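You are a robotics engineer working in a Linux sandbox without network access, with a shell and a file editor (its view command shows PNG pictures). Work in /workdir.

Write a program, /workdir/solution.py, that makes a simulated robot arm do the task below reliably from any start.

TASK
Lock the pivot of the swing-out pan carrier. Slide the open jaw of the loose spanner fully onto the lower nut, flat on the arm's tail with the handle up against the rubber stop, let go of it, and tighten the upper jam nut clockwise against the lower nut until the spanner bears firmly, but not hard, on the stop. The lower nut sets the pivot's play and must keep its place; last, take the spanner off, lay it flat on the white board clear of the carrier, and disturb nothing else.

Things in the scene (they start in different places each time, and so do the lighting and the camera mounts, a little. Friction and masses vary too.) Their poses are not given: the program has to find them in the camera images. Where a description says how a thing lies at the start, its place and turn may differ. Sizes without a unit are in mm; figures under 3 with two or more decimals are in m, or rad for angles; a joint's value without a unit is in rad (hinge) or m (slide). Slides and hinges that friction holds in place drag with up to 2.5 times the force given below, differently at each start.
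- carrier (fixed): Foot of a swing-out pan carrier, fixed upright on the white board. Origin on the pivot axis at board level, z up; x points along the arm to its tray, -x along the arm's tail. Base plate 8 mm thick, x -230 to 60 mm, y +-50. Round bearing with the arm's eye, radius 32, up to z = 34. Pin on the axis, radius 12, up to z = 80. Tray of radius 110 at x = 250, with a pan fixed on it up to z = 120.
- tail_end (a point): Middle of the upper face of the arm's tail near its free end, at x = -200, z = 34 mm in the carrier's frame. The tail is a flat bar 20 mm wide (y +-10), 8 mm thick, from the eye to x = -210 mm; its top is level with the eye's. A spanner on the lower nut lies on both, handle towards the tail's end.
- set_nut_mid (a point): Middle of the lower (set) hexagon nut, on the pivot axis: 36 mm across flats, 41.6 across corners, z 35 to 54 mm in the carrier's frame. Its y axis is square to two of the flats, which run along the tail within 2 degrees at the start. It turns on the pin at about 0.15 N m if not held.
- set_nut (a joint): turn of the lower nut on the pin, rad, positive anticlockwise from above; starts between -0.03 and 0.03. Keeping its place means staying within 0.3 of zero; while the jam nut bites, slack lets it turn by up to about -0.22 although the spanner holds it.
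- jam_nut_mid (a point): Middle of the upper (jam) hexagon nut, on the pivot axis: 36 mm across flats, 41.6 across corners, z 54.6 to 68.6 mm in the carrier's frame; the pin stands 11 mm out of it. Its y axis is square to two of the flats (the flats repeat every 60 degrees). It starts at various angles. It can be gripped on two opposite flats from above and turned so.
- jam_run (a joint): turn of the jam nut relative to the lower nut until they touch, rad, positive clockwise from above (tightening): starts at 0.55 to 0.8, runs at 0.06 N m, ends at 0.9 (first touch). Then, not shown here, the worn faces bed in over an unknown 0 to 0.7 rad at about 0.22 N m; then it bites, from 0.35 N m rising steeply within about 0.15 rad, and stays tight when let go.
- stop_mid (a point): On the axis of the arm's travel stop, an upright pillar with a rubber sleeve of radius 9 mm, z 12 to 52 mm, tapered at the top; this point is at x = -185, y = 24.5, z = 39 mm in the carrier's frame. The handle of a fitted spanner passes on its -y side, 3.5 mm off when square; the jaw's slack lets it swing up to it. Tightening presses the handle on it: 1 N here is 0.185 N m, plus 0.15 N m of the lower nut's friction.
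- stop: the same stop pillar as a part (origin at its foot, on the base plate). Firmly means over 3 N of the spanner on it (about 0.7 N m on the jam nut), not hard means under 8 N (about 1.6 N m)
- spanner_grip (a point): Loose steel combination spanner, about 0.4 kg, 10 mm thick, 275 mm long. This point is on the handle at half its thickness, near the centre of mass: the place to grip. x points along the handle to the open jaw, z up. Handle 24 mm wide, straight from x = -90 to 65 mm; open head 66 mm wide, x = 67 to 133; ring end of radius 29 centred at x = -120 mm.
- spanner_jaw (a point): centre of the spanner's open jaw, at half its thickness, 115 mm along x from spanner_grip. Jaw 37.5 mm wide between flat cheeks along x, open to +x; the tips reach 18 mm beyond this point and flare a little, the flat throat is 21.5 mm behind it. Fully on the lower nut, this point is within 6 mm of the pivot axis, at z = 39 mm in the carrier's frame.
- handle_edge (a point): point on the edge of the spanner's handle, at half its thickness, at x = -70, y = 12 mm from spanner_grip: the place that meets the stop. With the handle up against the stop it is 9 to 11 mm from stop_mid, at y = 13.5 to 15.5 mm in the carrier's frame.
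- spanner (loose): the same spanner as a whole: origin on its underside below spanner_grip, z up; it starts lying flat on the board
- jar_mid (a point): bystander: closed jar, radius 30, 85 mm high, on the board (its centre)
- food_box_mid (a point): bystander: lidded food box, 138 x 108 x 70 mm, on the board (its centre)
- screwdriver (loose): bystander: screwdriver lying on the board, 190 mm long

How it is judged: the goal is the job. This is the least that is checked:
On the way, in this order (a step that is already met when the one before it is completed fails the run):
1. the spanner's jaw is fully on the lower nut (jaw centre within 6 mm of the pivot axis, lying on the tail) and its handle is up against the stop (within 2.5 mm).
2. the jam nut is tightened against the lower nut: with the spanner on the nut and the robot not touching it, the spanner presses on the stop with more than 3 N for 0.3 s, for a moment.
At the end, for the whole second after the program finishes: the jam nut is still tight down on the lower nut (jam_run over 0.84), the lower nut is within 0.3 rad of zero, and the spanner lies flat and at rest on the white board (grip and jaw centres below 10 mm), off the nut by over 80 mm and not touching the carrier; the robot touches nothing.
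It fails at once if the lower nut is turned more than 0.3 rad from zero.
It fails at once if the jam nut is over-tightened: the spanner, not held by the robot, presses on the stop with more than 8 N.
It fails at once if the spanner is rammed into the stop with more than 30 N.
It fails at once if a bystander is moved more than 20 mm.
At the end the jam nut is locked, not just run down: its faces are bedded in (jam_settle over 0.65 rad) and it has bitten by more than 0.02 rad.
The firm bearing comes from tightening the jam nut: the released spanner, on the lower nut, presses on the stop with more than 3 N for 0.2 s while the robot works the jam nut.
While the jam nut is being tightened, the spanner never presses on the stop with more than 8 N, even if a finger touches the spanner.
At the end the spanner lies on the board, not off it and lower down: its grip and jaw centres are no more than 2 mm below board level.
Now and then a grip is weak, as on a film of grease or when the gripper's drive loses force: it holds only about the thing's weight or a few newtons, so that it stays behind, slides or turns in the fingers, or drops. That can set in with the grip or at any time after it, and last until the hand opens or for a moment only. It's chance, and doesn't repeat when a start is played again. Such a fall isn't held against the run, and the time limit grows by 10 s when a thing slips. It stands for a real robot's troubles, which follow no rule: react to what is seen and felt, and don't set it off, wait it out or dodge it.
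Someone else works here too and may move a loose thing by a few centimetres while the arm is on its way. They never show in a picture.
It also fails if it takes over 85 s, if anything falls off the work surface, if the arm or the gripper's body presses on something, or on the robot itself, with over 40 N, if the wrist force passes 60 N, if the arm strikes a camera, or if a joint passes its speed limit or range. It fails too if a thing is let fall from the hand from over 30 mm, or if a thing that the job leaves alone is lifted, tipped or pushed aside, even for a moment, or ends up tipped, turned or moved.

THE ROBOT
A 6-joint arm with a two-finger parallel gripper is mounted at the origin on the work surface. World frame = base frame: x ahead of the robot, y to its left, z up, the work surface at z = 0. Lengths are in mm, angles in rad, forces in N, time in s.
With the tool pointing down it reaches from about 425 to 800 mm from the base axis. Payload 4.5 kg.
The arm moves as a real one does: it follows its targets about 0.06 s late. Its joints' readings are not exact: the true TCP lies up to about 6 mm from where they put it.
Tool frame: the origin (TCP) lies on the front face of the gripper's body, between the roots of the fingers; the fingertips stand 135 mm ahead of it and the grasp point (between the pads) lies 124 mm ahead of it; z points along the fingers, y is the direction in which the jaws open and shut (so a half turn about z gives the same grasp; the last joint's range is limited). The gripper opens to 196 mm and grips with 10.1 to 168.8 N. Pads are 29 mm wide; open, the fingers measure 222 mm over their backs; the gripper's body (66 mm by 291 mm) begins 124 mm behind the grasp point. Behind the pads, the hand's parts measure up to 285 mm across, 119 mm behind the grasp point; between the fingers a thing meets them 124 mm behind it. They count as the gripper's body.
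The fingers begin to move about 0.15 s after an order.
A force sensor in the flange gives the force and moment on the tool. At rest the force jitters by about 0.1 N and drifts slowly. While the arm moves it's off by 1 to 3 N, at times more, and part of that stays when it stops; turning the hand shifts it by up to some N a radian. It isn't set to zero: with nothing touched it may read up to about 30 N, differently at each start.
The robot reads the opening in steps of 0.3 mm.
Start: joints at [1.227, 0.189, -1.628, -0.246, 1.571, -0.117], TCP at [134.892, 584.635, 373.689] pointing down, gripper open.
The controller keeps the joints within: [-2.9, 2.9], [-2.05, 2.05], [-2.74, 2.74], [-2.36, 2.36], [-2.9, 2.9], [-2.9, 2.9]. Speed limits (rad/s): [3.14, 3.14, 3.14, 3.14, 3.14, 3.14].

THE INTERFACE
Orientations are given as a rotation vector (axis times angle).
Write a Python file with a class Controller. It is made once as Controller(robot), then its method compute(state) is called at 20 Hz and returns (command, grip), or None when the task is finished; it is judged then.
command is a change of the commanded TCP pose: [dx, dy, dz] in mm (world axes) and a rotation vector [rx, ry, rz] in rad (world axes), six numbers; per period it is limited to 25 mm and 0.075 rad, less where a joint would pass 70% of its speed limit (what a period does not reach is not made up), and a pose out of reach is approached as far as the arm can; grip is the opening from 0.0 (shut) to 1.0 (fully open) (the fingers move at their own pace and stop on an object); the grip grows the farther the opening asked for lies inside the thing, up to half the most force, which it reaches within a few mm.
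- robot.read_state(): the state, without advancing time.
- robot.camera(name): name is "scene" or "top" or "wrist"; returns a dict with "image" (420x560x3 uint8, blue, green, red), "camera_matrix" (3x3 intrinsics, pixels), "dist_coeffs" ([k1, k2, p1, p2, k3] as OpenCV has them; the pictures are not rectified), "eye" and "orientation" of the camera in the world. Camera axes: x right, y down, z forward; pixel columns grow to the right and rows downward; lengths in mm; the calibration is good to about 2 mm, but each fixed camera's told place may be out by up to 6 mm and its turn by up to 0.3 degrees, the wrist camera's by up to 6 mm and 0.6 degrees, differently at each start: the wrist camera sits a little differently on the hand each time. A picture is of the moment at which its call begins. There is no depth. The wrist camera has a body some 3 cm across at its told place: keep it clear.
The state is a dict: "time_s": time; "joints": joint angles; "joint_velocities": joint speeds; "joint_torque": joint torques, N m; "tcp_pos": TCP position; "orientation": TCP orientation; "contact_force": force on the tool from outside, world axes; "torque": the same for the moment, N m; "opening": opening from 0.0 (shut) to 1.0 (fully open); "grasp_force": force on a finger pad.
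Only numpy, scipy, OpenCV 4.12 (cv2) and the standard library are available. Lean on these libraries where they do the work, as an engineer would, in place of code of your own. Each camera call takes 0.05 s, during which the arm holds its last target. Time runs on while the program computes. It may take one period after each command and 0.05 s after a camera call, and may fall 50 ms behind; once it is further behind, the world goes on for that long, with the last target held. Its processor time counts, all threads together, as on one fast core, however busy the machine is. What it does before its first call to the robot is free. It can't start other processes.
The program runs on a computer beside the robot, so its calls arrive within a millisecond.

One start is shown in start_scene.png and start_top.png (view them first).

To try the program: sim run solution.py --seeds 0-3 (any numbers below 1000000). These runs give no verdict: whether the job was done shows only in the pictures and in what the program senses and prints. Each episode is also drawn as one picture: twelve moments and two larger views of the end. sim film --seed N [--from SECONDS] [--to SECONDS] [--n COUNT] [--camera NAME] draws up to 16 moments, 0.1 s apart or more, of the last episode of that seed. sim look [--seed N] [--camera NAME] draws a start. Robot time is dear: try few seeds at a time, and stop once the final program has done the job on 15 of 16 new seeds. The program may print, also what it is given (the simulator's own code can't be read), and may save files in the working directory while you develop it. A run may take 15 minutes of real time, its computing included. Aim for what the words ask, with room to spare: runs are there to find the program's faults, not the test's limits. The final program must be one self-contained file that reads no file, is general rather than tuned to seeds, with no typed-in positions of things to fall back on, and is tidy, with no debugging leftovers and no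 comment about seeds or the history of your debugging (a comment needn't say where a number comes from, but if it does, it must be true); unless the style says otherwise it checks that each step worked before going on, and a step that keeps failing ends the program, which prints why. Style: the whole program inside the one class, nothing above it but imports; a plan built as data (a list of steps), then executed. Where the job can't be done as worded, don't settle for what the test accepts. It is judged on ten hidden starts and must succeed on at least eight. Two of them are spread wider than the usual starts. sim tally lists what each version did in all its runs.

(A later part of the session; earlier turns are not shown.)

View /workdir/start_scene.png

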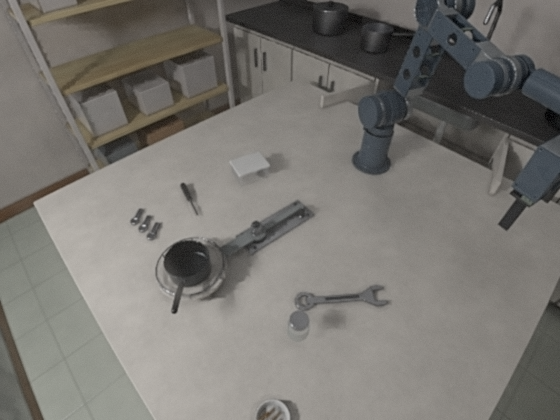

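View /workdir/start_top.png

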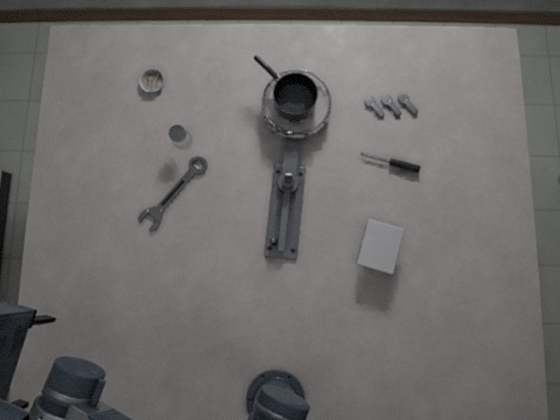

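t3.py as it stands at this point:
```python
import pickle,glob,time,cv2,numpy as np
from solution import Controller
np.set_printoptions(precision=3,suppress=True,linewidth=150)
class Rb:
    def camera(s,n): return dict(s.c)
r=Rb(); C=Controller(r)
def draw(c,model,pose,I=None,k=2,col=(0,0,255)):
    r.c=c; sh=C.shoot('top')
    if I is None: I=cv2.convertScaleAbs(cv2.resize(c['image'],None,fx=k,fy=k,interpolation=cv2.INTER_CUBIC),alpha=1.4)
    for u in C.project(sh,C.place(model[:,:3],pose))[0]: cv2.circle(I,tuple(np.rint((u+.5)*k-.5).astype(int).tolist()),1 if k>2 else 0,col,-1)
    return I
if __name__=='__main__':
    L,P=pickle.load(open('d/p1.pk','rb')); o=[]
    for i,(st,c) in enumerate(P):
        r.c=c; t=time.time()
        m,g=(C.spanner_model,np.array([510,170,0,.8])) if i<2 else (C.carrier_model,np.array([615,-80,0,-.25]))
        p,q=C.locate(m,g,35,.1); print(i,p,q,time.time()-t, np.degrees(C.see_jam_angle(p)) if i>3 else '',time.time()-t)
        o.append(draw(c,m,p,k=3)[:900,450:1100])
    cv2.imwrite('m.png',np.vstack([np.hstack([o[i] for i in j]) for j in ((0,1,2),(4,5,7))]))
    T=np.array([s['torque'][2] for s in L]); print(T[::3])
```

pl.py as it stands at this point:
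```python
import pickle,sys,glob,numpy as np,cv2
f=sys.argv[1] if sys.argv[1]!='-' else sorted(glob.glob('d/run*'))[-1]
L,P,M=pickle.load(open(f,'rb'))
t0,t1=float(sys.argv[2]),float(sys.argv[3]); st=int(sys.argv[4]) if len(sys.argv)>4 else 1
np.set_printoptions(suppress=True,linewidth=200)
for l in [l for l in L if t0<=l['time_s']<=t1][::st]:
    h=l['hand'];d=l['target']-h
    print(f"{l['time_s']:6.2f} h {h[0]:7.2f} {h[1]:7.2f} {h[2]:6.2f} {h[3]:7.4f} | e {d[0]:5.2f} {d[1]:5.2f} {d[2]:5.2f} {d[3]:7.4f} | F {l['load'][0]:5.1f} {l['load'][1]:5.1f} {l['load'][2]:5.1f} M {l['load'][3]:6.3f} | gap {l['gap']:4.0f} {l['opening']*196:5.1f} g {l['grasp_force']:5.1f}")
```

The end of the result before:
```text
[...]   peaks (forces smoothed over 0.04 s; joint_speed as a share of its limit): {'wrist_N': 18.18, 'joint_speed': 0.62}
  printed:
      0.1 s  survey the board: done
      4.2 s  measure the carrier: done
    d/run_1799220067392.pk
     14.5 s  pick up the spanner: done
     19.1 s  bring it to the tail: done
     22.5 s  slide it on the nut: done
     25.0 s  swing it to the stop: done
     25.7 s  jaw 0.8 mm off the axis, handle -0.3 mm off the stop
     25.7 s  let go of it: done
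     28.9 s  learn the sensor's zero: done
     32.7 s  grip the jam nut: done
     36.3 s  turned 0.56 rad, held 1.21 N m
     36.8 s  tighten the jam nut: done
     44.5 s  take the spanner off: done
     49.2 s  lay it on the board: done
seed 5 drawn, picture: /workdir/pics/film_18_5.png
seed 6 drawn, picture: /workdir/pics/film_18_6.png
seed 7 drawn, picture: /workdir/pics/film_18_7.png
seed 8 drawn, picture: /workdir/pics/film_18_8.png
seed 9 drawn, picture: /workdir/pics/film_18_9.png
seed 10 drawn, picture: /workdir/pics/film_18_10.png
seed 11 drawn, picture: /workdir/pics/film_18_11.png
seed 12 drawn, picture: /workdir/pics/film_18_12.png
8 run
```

```bash
cd /workdir; cat > sh.py <<'E'
import sys
from t3 import *
L,P,M=pickle.load(open(sys.argv[1],'rb')); t0,t1=map(float,sys.argv[2:4]); o=[]
for n,t,c,p,q,x in P:
    if n in('sp','ca') and t0<=t<=t1:
        print(n,round(t,2),p,round(q,2),C.relative(x[2],p),x[1])
        I=draw(c,C.spanner_model if n=='sp' else C.carrier_model,p)[:620,250:850].copy(); cv2.putText(I,f'{t:.1f} q{q:.2f}',(5,25),0,.8,(0,255,255),2); o.append(I)
while len(o)%3: o.append(o[0]*0)
cv2.imwrite('m.png',np.vstack([np.hstack(o[i:i+3]) for i in range(0,len(o),3)]))
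E
python3 sh.py d/run_1799220064175.pk 37 60; python3 pl.py d/run_1799220064175.pk 40.5 44.5 3
```

View /workdir/m.png

```text
sp 38.58 [602.858 -10.679  29.981  -0.213] 0.72 [  0.571   0.365 -32.088  -0.001] (60, 0.6)
sp 41.73 [602.658 -10.508  26.976  -0.214] 0.7 [-0.243  3.803 -8.585  0.002] (15, 0.06)
sp 43.98 [578.17   -3.878  14.11   -0.224] 0.46 [ 13.461   4.671 -22.445  -0.007] (12, 0.06)
sp 45.92 [602.345 -10.108  29.633  -0.212] 0.68 [ 36.683   0.053 -32.398   0.002] (60, 0.6)
sp 47.48 [602.328 -10.681  31.787  -0.214] 0.78 [  0.168  -0.638 -30.056  -0.002] (60, 0.6)
sp 50.7 [602.447 -10.643  26.944  -0.212] 0.69 [ 0.166  3.795 -8.623  0.003] (15, 0.06)
sp 52.9 [567.783  -2.952  30.795  -0.21 ] 0.76 [ 2.657  3.379 -5.735  0.006] (12, 0.06)
sp 55.0 [567.944  -2.882  30.04   -0.21 ] 0.78 [  0.622  -0.325 -32.034   0.003] (60, 0.6)
sp 58.15 [567.771  -3.743  29.003  -0.211] 0.75 [-0.027  3.433 -6.559  0.005] (15, 0.06)
sp 58.6 [564.091  -3.169  28.256  -0.212] 0.72 [-0.332  3.476 -7.352  0.004] (12, 0.06)
sp 59.5 [564.136  -3.272  95.133  -0.207] 0.82 [-0.451  3.264 -4.753  0.009] (12, 0.06)
 40.52 h  602.05  -14.51  35.57 -0.2163 | e -0.02  0.00 -0.40  0.0000 | F   0.0  -0.1  -0.2 M  0.001 | gap   34  36.1 g   0.0
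 40.67 h  602.05  -14.51  35.57 -0.2163 | e -0.02  0.00 -0.39  0.0000 | F  -0.2   0.1  -0.1 M -0.002 | gap   31  35.3 g   0.0
 40.83 h  602.05  -14.51  35.57 -0.2163 | e -0.02  0.00 -0.40  0.0000 | F  -0.2   0.2  -0.1 M  0.001 | gap   28  32.4 g   0.0
 40.98 h  602.05  -14.51  35.57 -0.2163 | e -0.02  0.00 -0.39  0.0000 | F  -0.3   0.1  -0.3 M  0.008 | gap   25  29.5 g   0.0
 41.12 h  602.05  -14.51  35.57 -0.2163 | e -0.02  0.00 -0.40  0.0000 | F  -0.1   0.0  -0.0 M -0.008 | gap   22  26.7 g   0.0
 41.27 h  602.08  -14.28  35.56 -0.2162 | e -0.05 -0.22 -0.39 -0.0000 | F   0.2   1.0  -0.6 M  0.029 | gap   19  23.8 g  22.0
 41.42 h  602.08  -14.28  35.56 -0.2162 | e -0.05 -0.22 -0.39 -0.0001 | F  -0.8   0.7   0.2 M  0.020 | gap   16  23.3 g  65.2
 41.58 h  602.08  -14.27  35.56 -0.2162 | e -0.05 -0.22 -0.39 -0.0001 | F  -0.4   1.1  -0.2 M  0.027 | gap    0  23.5 g  51.0
 41.73 h  602.08  -14.27  35.56 -0.2162 | e -0.05 -0.22 -0.14 -0.0001 | F  -0.2   1.1  -0.5 M  0.025 | gap    0  23.5 g  51.0
 41.92 h  602.01  -14.26  35.58 -0.2162 | e -0.96 -0.02  0.60 -0.0001 | F   4.0   1.2  -2.0 M  0.083 | gap    0  23.5 g  51.0
 42.08 h  600.23  -13.99  35.94 -0.2162 | e -2.08  0.47  0.23 -0.0001 | F   3.7   3.5  -2.4 M  0.098 | gap    0  23.5 g  51.0
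 42.23 h  597.43  -13.44  36.33 -0.2159 | e -2.17  0.74 -0.15 -0.0003 | F   4.1   3.0  -1.5 M  0.089 | gap    0  23.5 g  51.0
 42.38 h  594.56  -12.66  36.57 -0.2161 | e -2.22  0.67 -0.39 -0.0002 | F   4.3   1.8  -1.3 M  0.076 | gap    0  23.3 g  51.0
 42.52 h  591.59  -11.89  36.70 -0.2162 | e -2.16  0.62 -0.53 -0.0000 | F   4.1   2.4   0.1 M  0.057 | gap    0  23.3 g  51.0
 42.67 h  588.62  -11.15  36.74 -0.2163 | e -2.11  0.57 -0.57 -0.0000 | F   4.0   1.6  -0.1 M  0.065 | gap    0  23.3 g  51.0
 42.83 h  585.65  -10.45  36.71 -0.2163 | e -2.07  0.51 -0.54 -0.0000 | F   4.4   1.1   0.4 M  0.082 | gap    0  23.3 g  51.0
 42.98 h  582.67   -9.77  36.66 -0.2163 | e -2.02  0.48 -0.48 -0.0000 | F   4.0   1.6   0.8 M  0.067 | gap    0  23.3 g  51.0
 43.12 h  579.71   -9.10  36.60 -0.2163 | e -1.99  0.45 -0.43 -0.0000 | F   3.9   1.4   0.5 M  0.074 | gap    0  23.3 g  51.0
 43.27 h  576.76   -8.43  36.56 -0.2163 | e -1.97  0.44 -0.39 -0.0000 | F   4.4   1.3   0.1 M  0.085 | gap    0  23.3 g  51.0
 43.42 h  573.82   -7.77  36.55 -0.2163 | e -1.96  0.43 -0.38 -0.0000 | F   4.0   1.6   0.2 M  0.072 | gap    0  23.3 g  51.0
 43.58 h  570.89   -7.10  36.55 -0.2163 | e -1.96  0.43 -0.37 -0.0000 | F   4.2   1.3   0.7 M  0.084 | gap    0  23.3 g  51.0
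 43.73 h  567.97   -6.44  36.56 -0.2163 | e -1.96  0.43 -0.38 -0.0000 | F   4.9   1.7  -0.0 M  0.082 | gap    0  23.3 g  51.0
 43.88 h  565.05   -5.79  36.56 -0.2163 | e -0.99  0.21 -0.39 -0.0000 | F   4.6   1.7   0.0 M  0.087 | gap    0  23.3 g  51.0
 44.08 h  564.00   -5.55  36.55 -0.2163 | e  0.06 -0.03 -0.38 -0.0000 | F   4.2   1.7   0.4 M  0.071 | gap    0  23.3 g  51.0
 44.23 h  564.00   -5.55  36.56 -0.2163 | e  0.06 -0.03 -0.73 -0.0000 | F  -0.2  -0.0   0.0 M -0.005 | gap    0  23.3 g  51.0
 44.38 h  563.98   -5.54  36.51 -0.2163 | e  0.08 -0.03  0.00 -0.0000 | F  -5.3  -0.5   3.8 M  0.001 | gap    0  23.3 g  51.0
```

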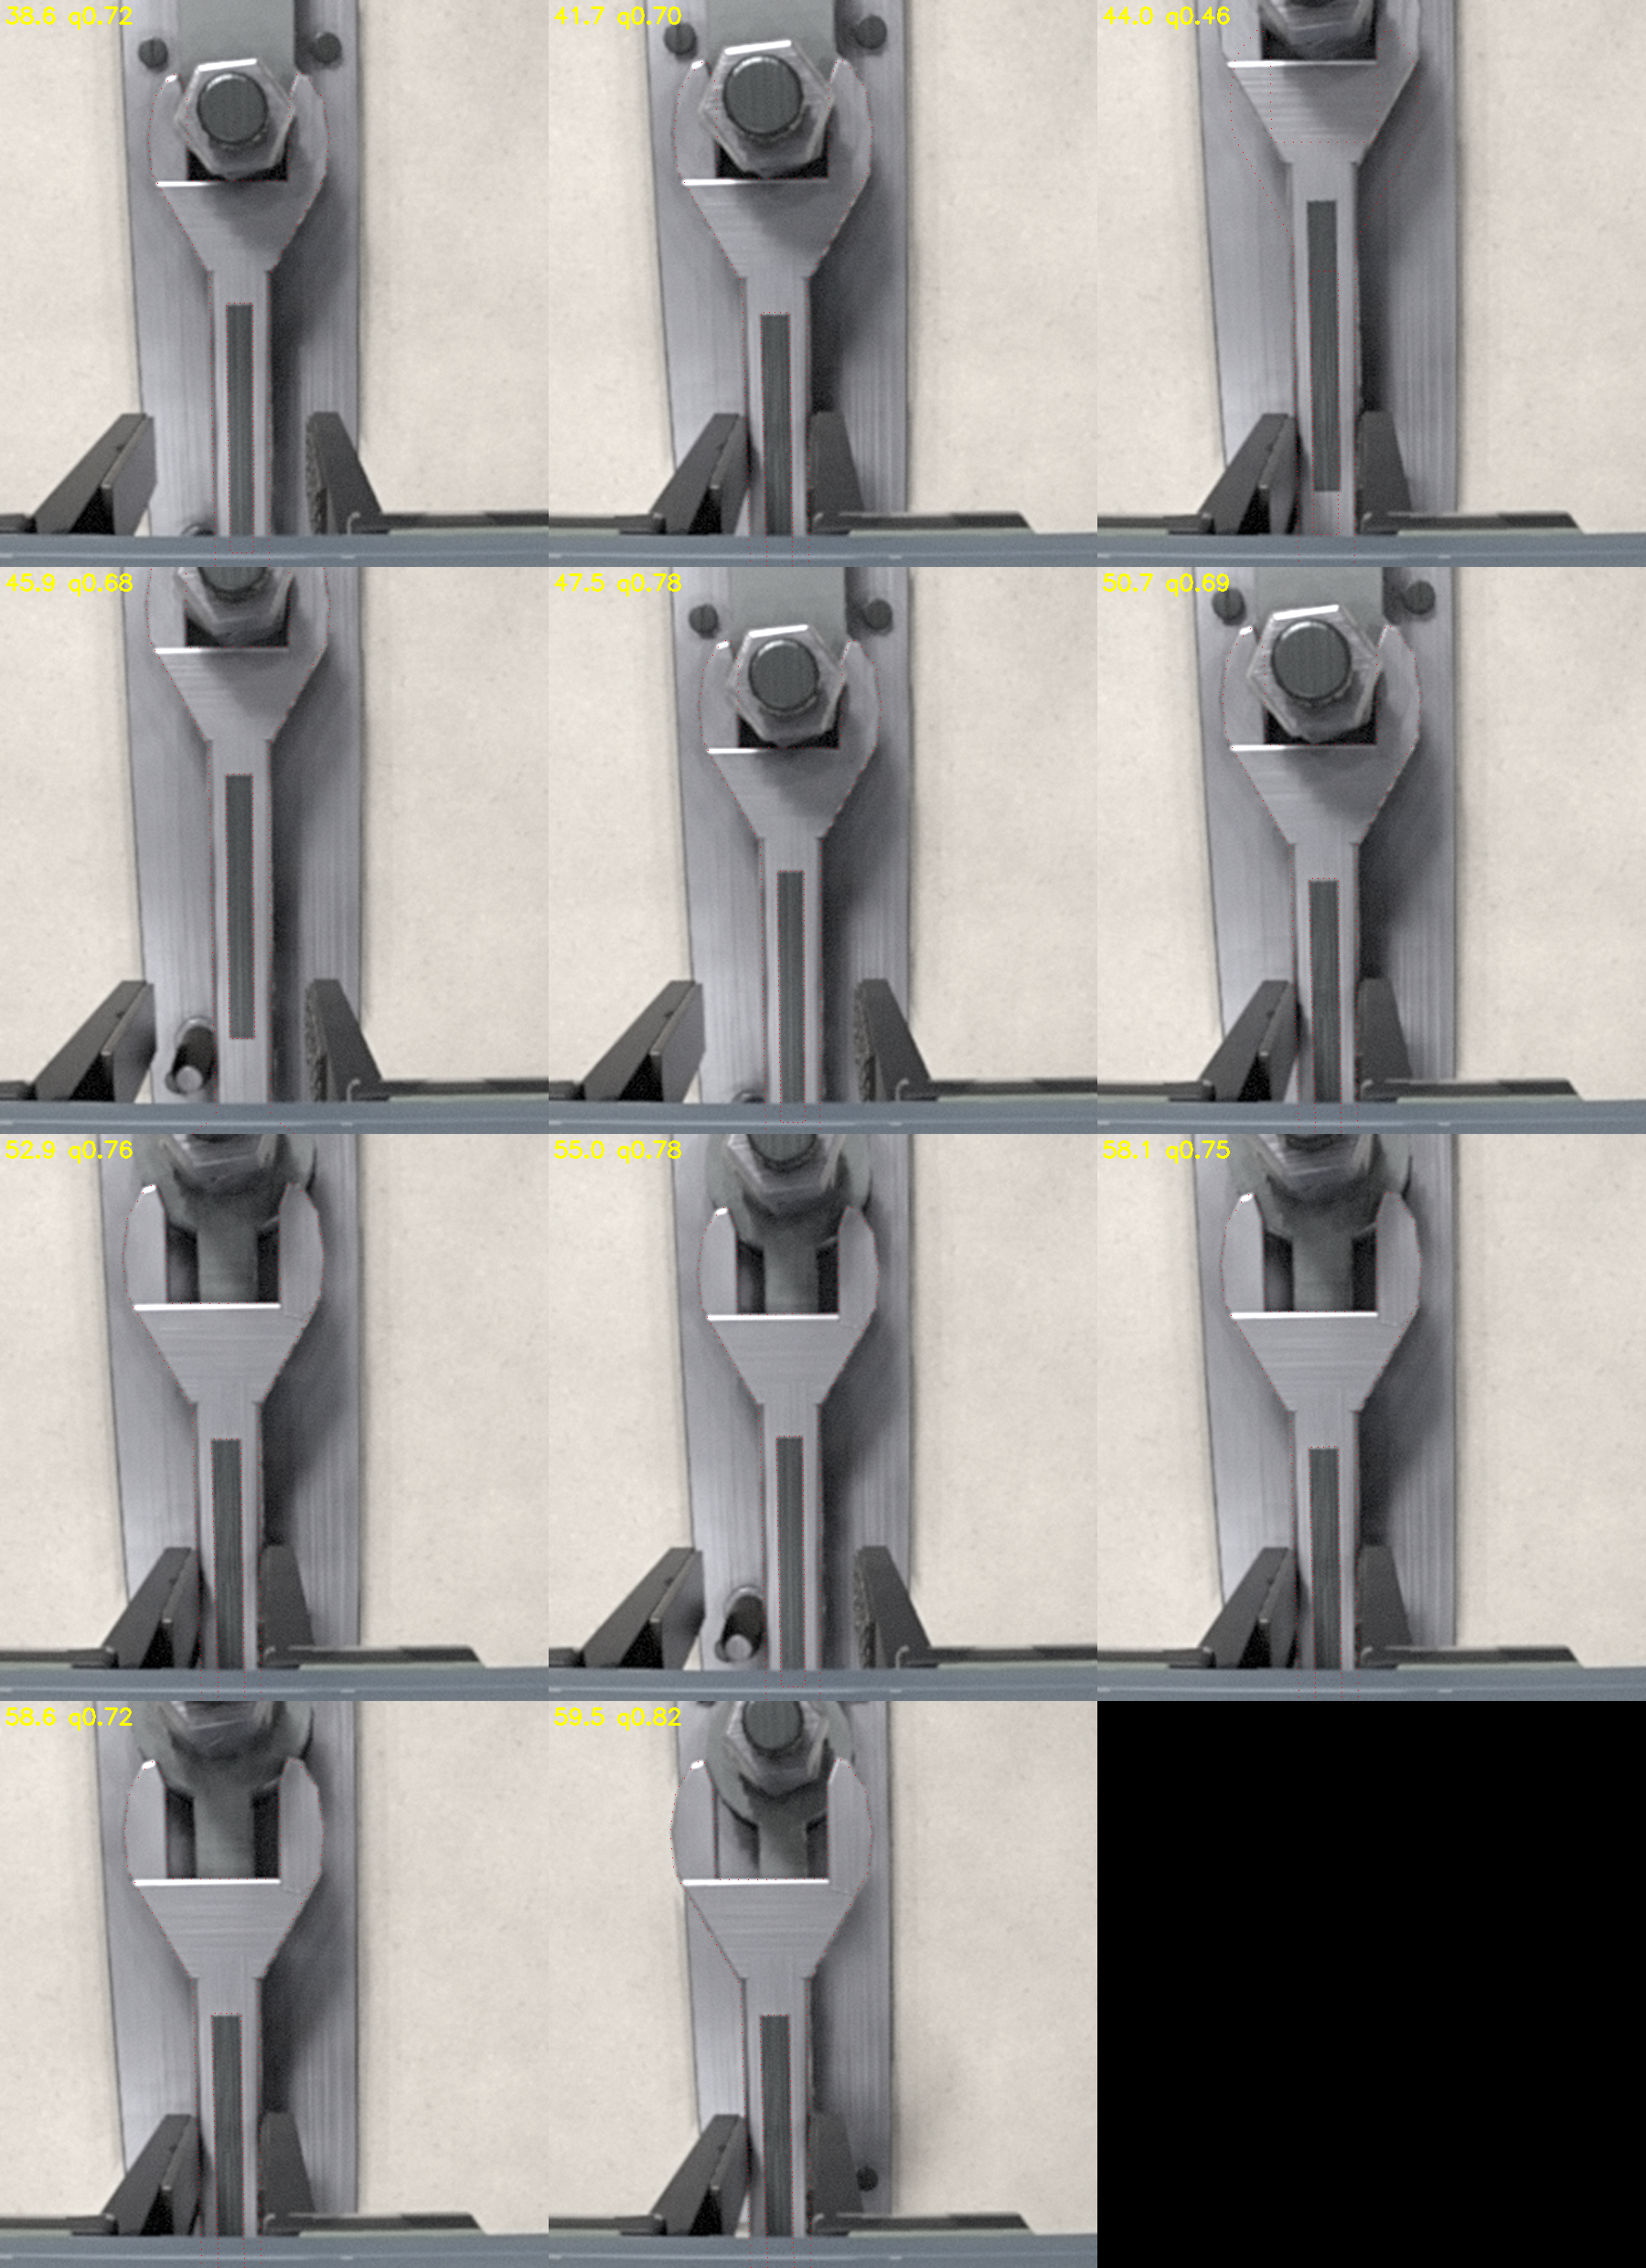

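```bash
cd /workdir; python3 pl.py d/run_1799220064175.pk 50 53 2; python3 - <<'E'
import pickle,glob,numpy as np
for f in sorted(glob.glob('/workdir/d/run*')):
    L,P,M=pickle.load(open(f,'rb'))
    g=np.array([l['grasp_force'] for l in L]); gap=np.array([l['gap'] for l in L])
    tt=[t for t,m in M if m.startswith('tighten the jam nut: done')][0]
    sp=[(round(t,1),np.round(np.hypot(*(p-x[2])[:2]),1)) for n,t,c,p,q,x in P if n=='sp' and t>tt]
    s=[l for l in L if l['time_s']>tt and l['gap']==0]
    print(f,g[gap==0].min().round(1),g[gap==0].max().round(1),'pull',max(l['load'][0] for l in s[:50]).round(1),max(abs(l['load'][3]) for l in s[:50]).round(2),'minq',min(round(p[4],2) for p in P if p[0]=='sp'),min(round(p[4],2) for p in P if p[0]=='ca'))
E
```

```text
 50.00 h  601.44  -14.90  35.57 -0.2164 | e -0.03  0.01 -0.39  0.0001 | F   0.2   0.2  -0.1 M  0.010 | gap   24  28.5 g   0.0
 50.10 h  601.44  -14.86  35.57 -0.2163 | e -0.03 -0.02 -0.39  0.0000 | F   0.1  -0.0  -0.1 M  0.003 | gap   22  26.7 g   0.0
 50.20 h  601.48  -14.51  35.57 -0.2161 | e -0.06 -0.33 -0.40 -0.0002 | F   1.8   2.8  -1.7 M -0.002 | gap   20  24.6 g   1.4
 50.30 h  601.49  -14.36  35.57 -0.2158 | e -0.06 -0.45 -0.40 -0.0005 | F   2.8   1.8  -2.4 M  0.020 | gap   18  23.5 g  57.1
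 50.40 h  601.48  -14.32  35.57 -0.2157 | e -0.05 -0.45 -0.40 -0.0005 | F   1.7   1.9  -1.8 M -0.012 | gap   16  23.3 g  84.4
 50.50 h  601.48  -14.30  35.57 -0.2157 | e -0.04 -0.42 -0.40 -0.0006 | F   2.0   2.5  -2.0 M -0.031 | gap   14  23.3 g  84.4
 50.60 h  601.48  -14.29  35.57 -0.2156 | e -0.03 -0.43 -0.39 -0.0007 | F   2.1   2.7  -2.1 M -0.021 | gap    0  23.3 g  84.4
 50.70 h  601.47  -14.32  35.57 -0.2156 | e -0.03 -0.41 -0.14 -0.0007 | F   1.9   3.0  -1.8 M  0.010 | gap    0  23.3 g  84.4
 50.85 h  601.46  -14.34  35.57 -0.2155 | e -0.02 -0.38  0.61 -0.0007 | F   2.5   3.4  -1.0 M  0.073 | gap    0  23.5 g  52.3
 50.95 h  601.20  -14.31  35.66 -0.2155 | e -1.68  0.16  0.52 -0.0007 | F   2.7   3.3  -3.2 M  0.123 | gap    0  23.5 g  33.4
 51.05 h  599.65  -14.01  35.95 -0.2154 | e -2.05  0.42  0.22 -0.0009 | F   3.1   3.5  -1.5 M  0.124 | gap    0  23.5 g  33.2
 51.15 h  598.02  -13.69  36.46 -0.2155 | e -2.34  0.67 -0.29 -0.0008 | F   8.7   3.3  -4.7 M  0.198 | gap    0  23.0 g  84.4
 51.25 h  595.75  -13.11  36.11 -0.2154 | e -2.00  0.61  0.06 -0.0009 | F   2.3   2.4  -2.0 M  0.267 | gap    0  23.0 g  84.4
 51.35 h  593.65  -12.59  36.07 -0.2155 | e -1.84  0.57  0.10 -0.0008 | F   1.4   2.4  -1.2 M  0.323 | gap    0  23.0 g  84.4
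 51.45 h  591.60  -12.06  36.08 -0.2158 | e -1.73  0.57  0.09 -0.0005 | F   1.7   3.0  -1.8 M  0.321 | gap    0  23.0 g  84.4
 51.55 h  589.61  -11.54  36.09 -0.2160 | e -1.67  0.56  0.08 -0.0003 | F   1.3   2.6  -2.9 M  0.310 | gap    0  23.0 g  84.4
 51.65 h  587.65  -11.03  36.10 -0.2162 | e -1.66  0.54  0.08 -0.0001 | F   1.0   2.1  -3.2 M  0.290 | gap    0  23.0 g  84.4
 51.75 h  585.72  -10.56  36.13 -0.2163 | e -1.67  0.53  0.04  0.0000 | F   0.5   1.8  -3.6 M  0.265 | gap    0  23.0 g  84.4
 51.85 h  583.86  -10.10  36.27 -0.2164 | e -1.76  0.54 -0.09  0.0001 | F   0.5   1.8  -3.8 M  0.250 | gap    0  23.0 g  84.4
 51.95 h  581.99   -9.66  36.39 -0.2164 | e -1.84  0.52 -0.22  0.0001 | F   0.6   1.5  -3.8 M  0.226 | gap    0  23.0 g  84.4
 52.05 h  579.98   -9.56  36.38 -0.2172 | e -1.79  0.86 -0.21  0.0009 | F   0.8  -0.2  -3.7 M  0.016 | gap    0  23.0 g  84.4
 52.15 h  578.08   -9.15  36.45 -0.2169 | e -1.84  0.87 -0.28  0.0007 | F   1.3  -0.1  -3.4 M  0.031 | gap    0  23.0 g  84.4
 52.25 h  576.17   -8.67  36.51 -0.2167 | e -1.88  0.82 -0.33  0.0004 | F   1.2  -0.0  -3.8 M  0.023 | gap    0  23.0 g  84.4
 52.35 h  574.24   -8.15  36.53 -0.2166 | e -1.91  0.73 -0.36  0.0003 | F   0.6  -0.4  -3.7 M  0.011 | gap    0  23.0 g  84.4
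 52.45 h  572.32   -7.58  36.55 -0.2165 | e -1.93  0.59 -0.38  0.0002 | F   0.7  -0.6  -4.0 M  0.039 | gap    0  23.0 g  84.4
 52.55 h  570.38   -7.08  36.56 -0.2164 | e -1.95  0.52 -0.39  0.0001 | F   0.6  -0.3  -4.5 M  0.028 | gap    0  23.0 g  84.4
 52.65 h  568.43   -6.60  36.56 -0.2163 | e -1.96  0.47 -0.39  0.0001 | F   0.6   0.3  -3.9 M  0.014 | gap    0  23.0 g  84.4
 52.75 h  566.49   -6.15  36.57 -0.2163 | e -1.96  0.45 -0.39  0.0000 | F   0.3   0.5  -3.6 M  0.001 | gap    0  23.0 g  84.4
 52.85 h  564.70   -5.74  36.55 -0.2163 | e -0.18  0.04 -0.38  0.0000 | F  -0.4   0.0  -4.1 M  0.003 | gap    0  23.0 g  84.4
 53.00 h  564.47   -5.68  36.55 -0.2163 | e  0.06 -0.02 -0.38 -0.0000 | F   0.4   0.1  -3.9 M  0.010 | gap    0  23.0 g  84.4
/workdir/d/run_1799219667262.pk 84.4 84.4 pull 8.2 0.27 minq 0.76 0.57
/workdir/d/run_1799219821314.pk 83.6 84.4 pull 6.9 0.21 minq 0.73 0.68
/workdir/d/run_1799219821613.pk 84.4 84.4 pull 5.2 0.34 minq 0.74 0.67
/workdir/d/run_1799219822294.pk 84.4 84.4 pull 10.5 0.27 minq 0.69 0.69
/workdir/d/run_1799219822487.pk 84.4 84.4 pull 12.6 0.24 minq 0.7 0.6
/workdir/d/run_1799219869178.pk 84.4 84.4 pull 7.7 0.22 minq 0.7 0.7
/workdir/d/run_1799219871983.pk 84.4 84.4 pull 8.3 0.23 minq 0.76 0.63
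/workdir/d/run_1799220015610.pk 84.4 84.4 pull 10.2 0.27 minq 0.72 0.71
/workdir/d/run_1799220015811.pk 84.4 84.4 pull 8.5 0.19 minq 0.7 0.62
/workdir/d/run_1799220016229.pk 84.4 84.4 pull 9.5 0.19 minq 0.68 0.68
/workdir/d/run_1799220016337.pk 84.4 84.4 pull 5.2 0.25 minq 0.64 0.65
/workdir/d/run_1799220061776.pk 84.4 84.4 pull 13.0 0.32 minq 0.7 0.61
/workdir/d/run_1799220064175.pk 33.2 84.5 pull 4.9 0.11 minq 0.46 0.59
/workdir/d/run_1799220067392.pk 84.4 84.4 pull 9.4 0.29 minq 0.78 0.62
/workdir/d/run_1799220068006.pk 84.4 84.4 pull 8.2 0.28 minq 0.7 0.69
```

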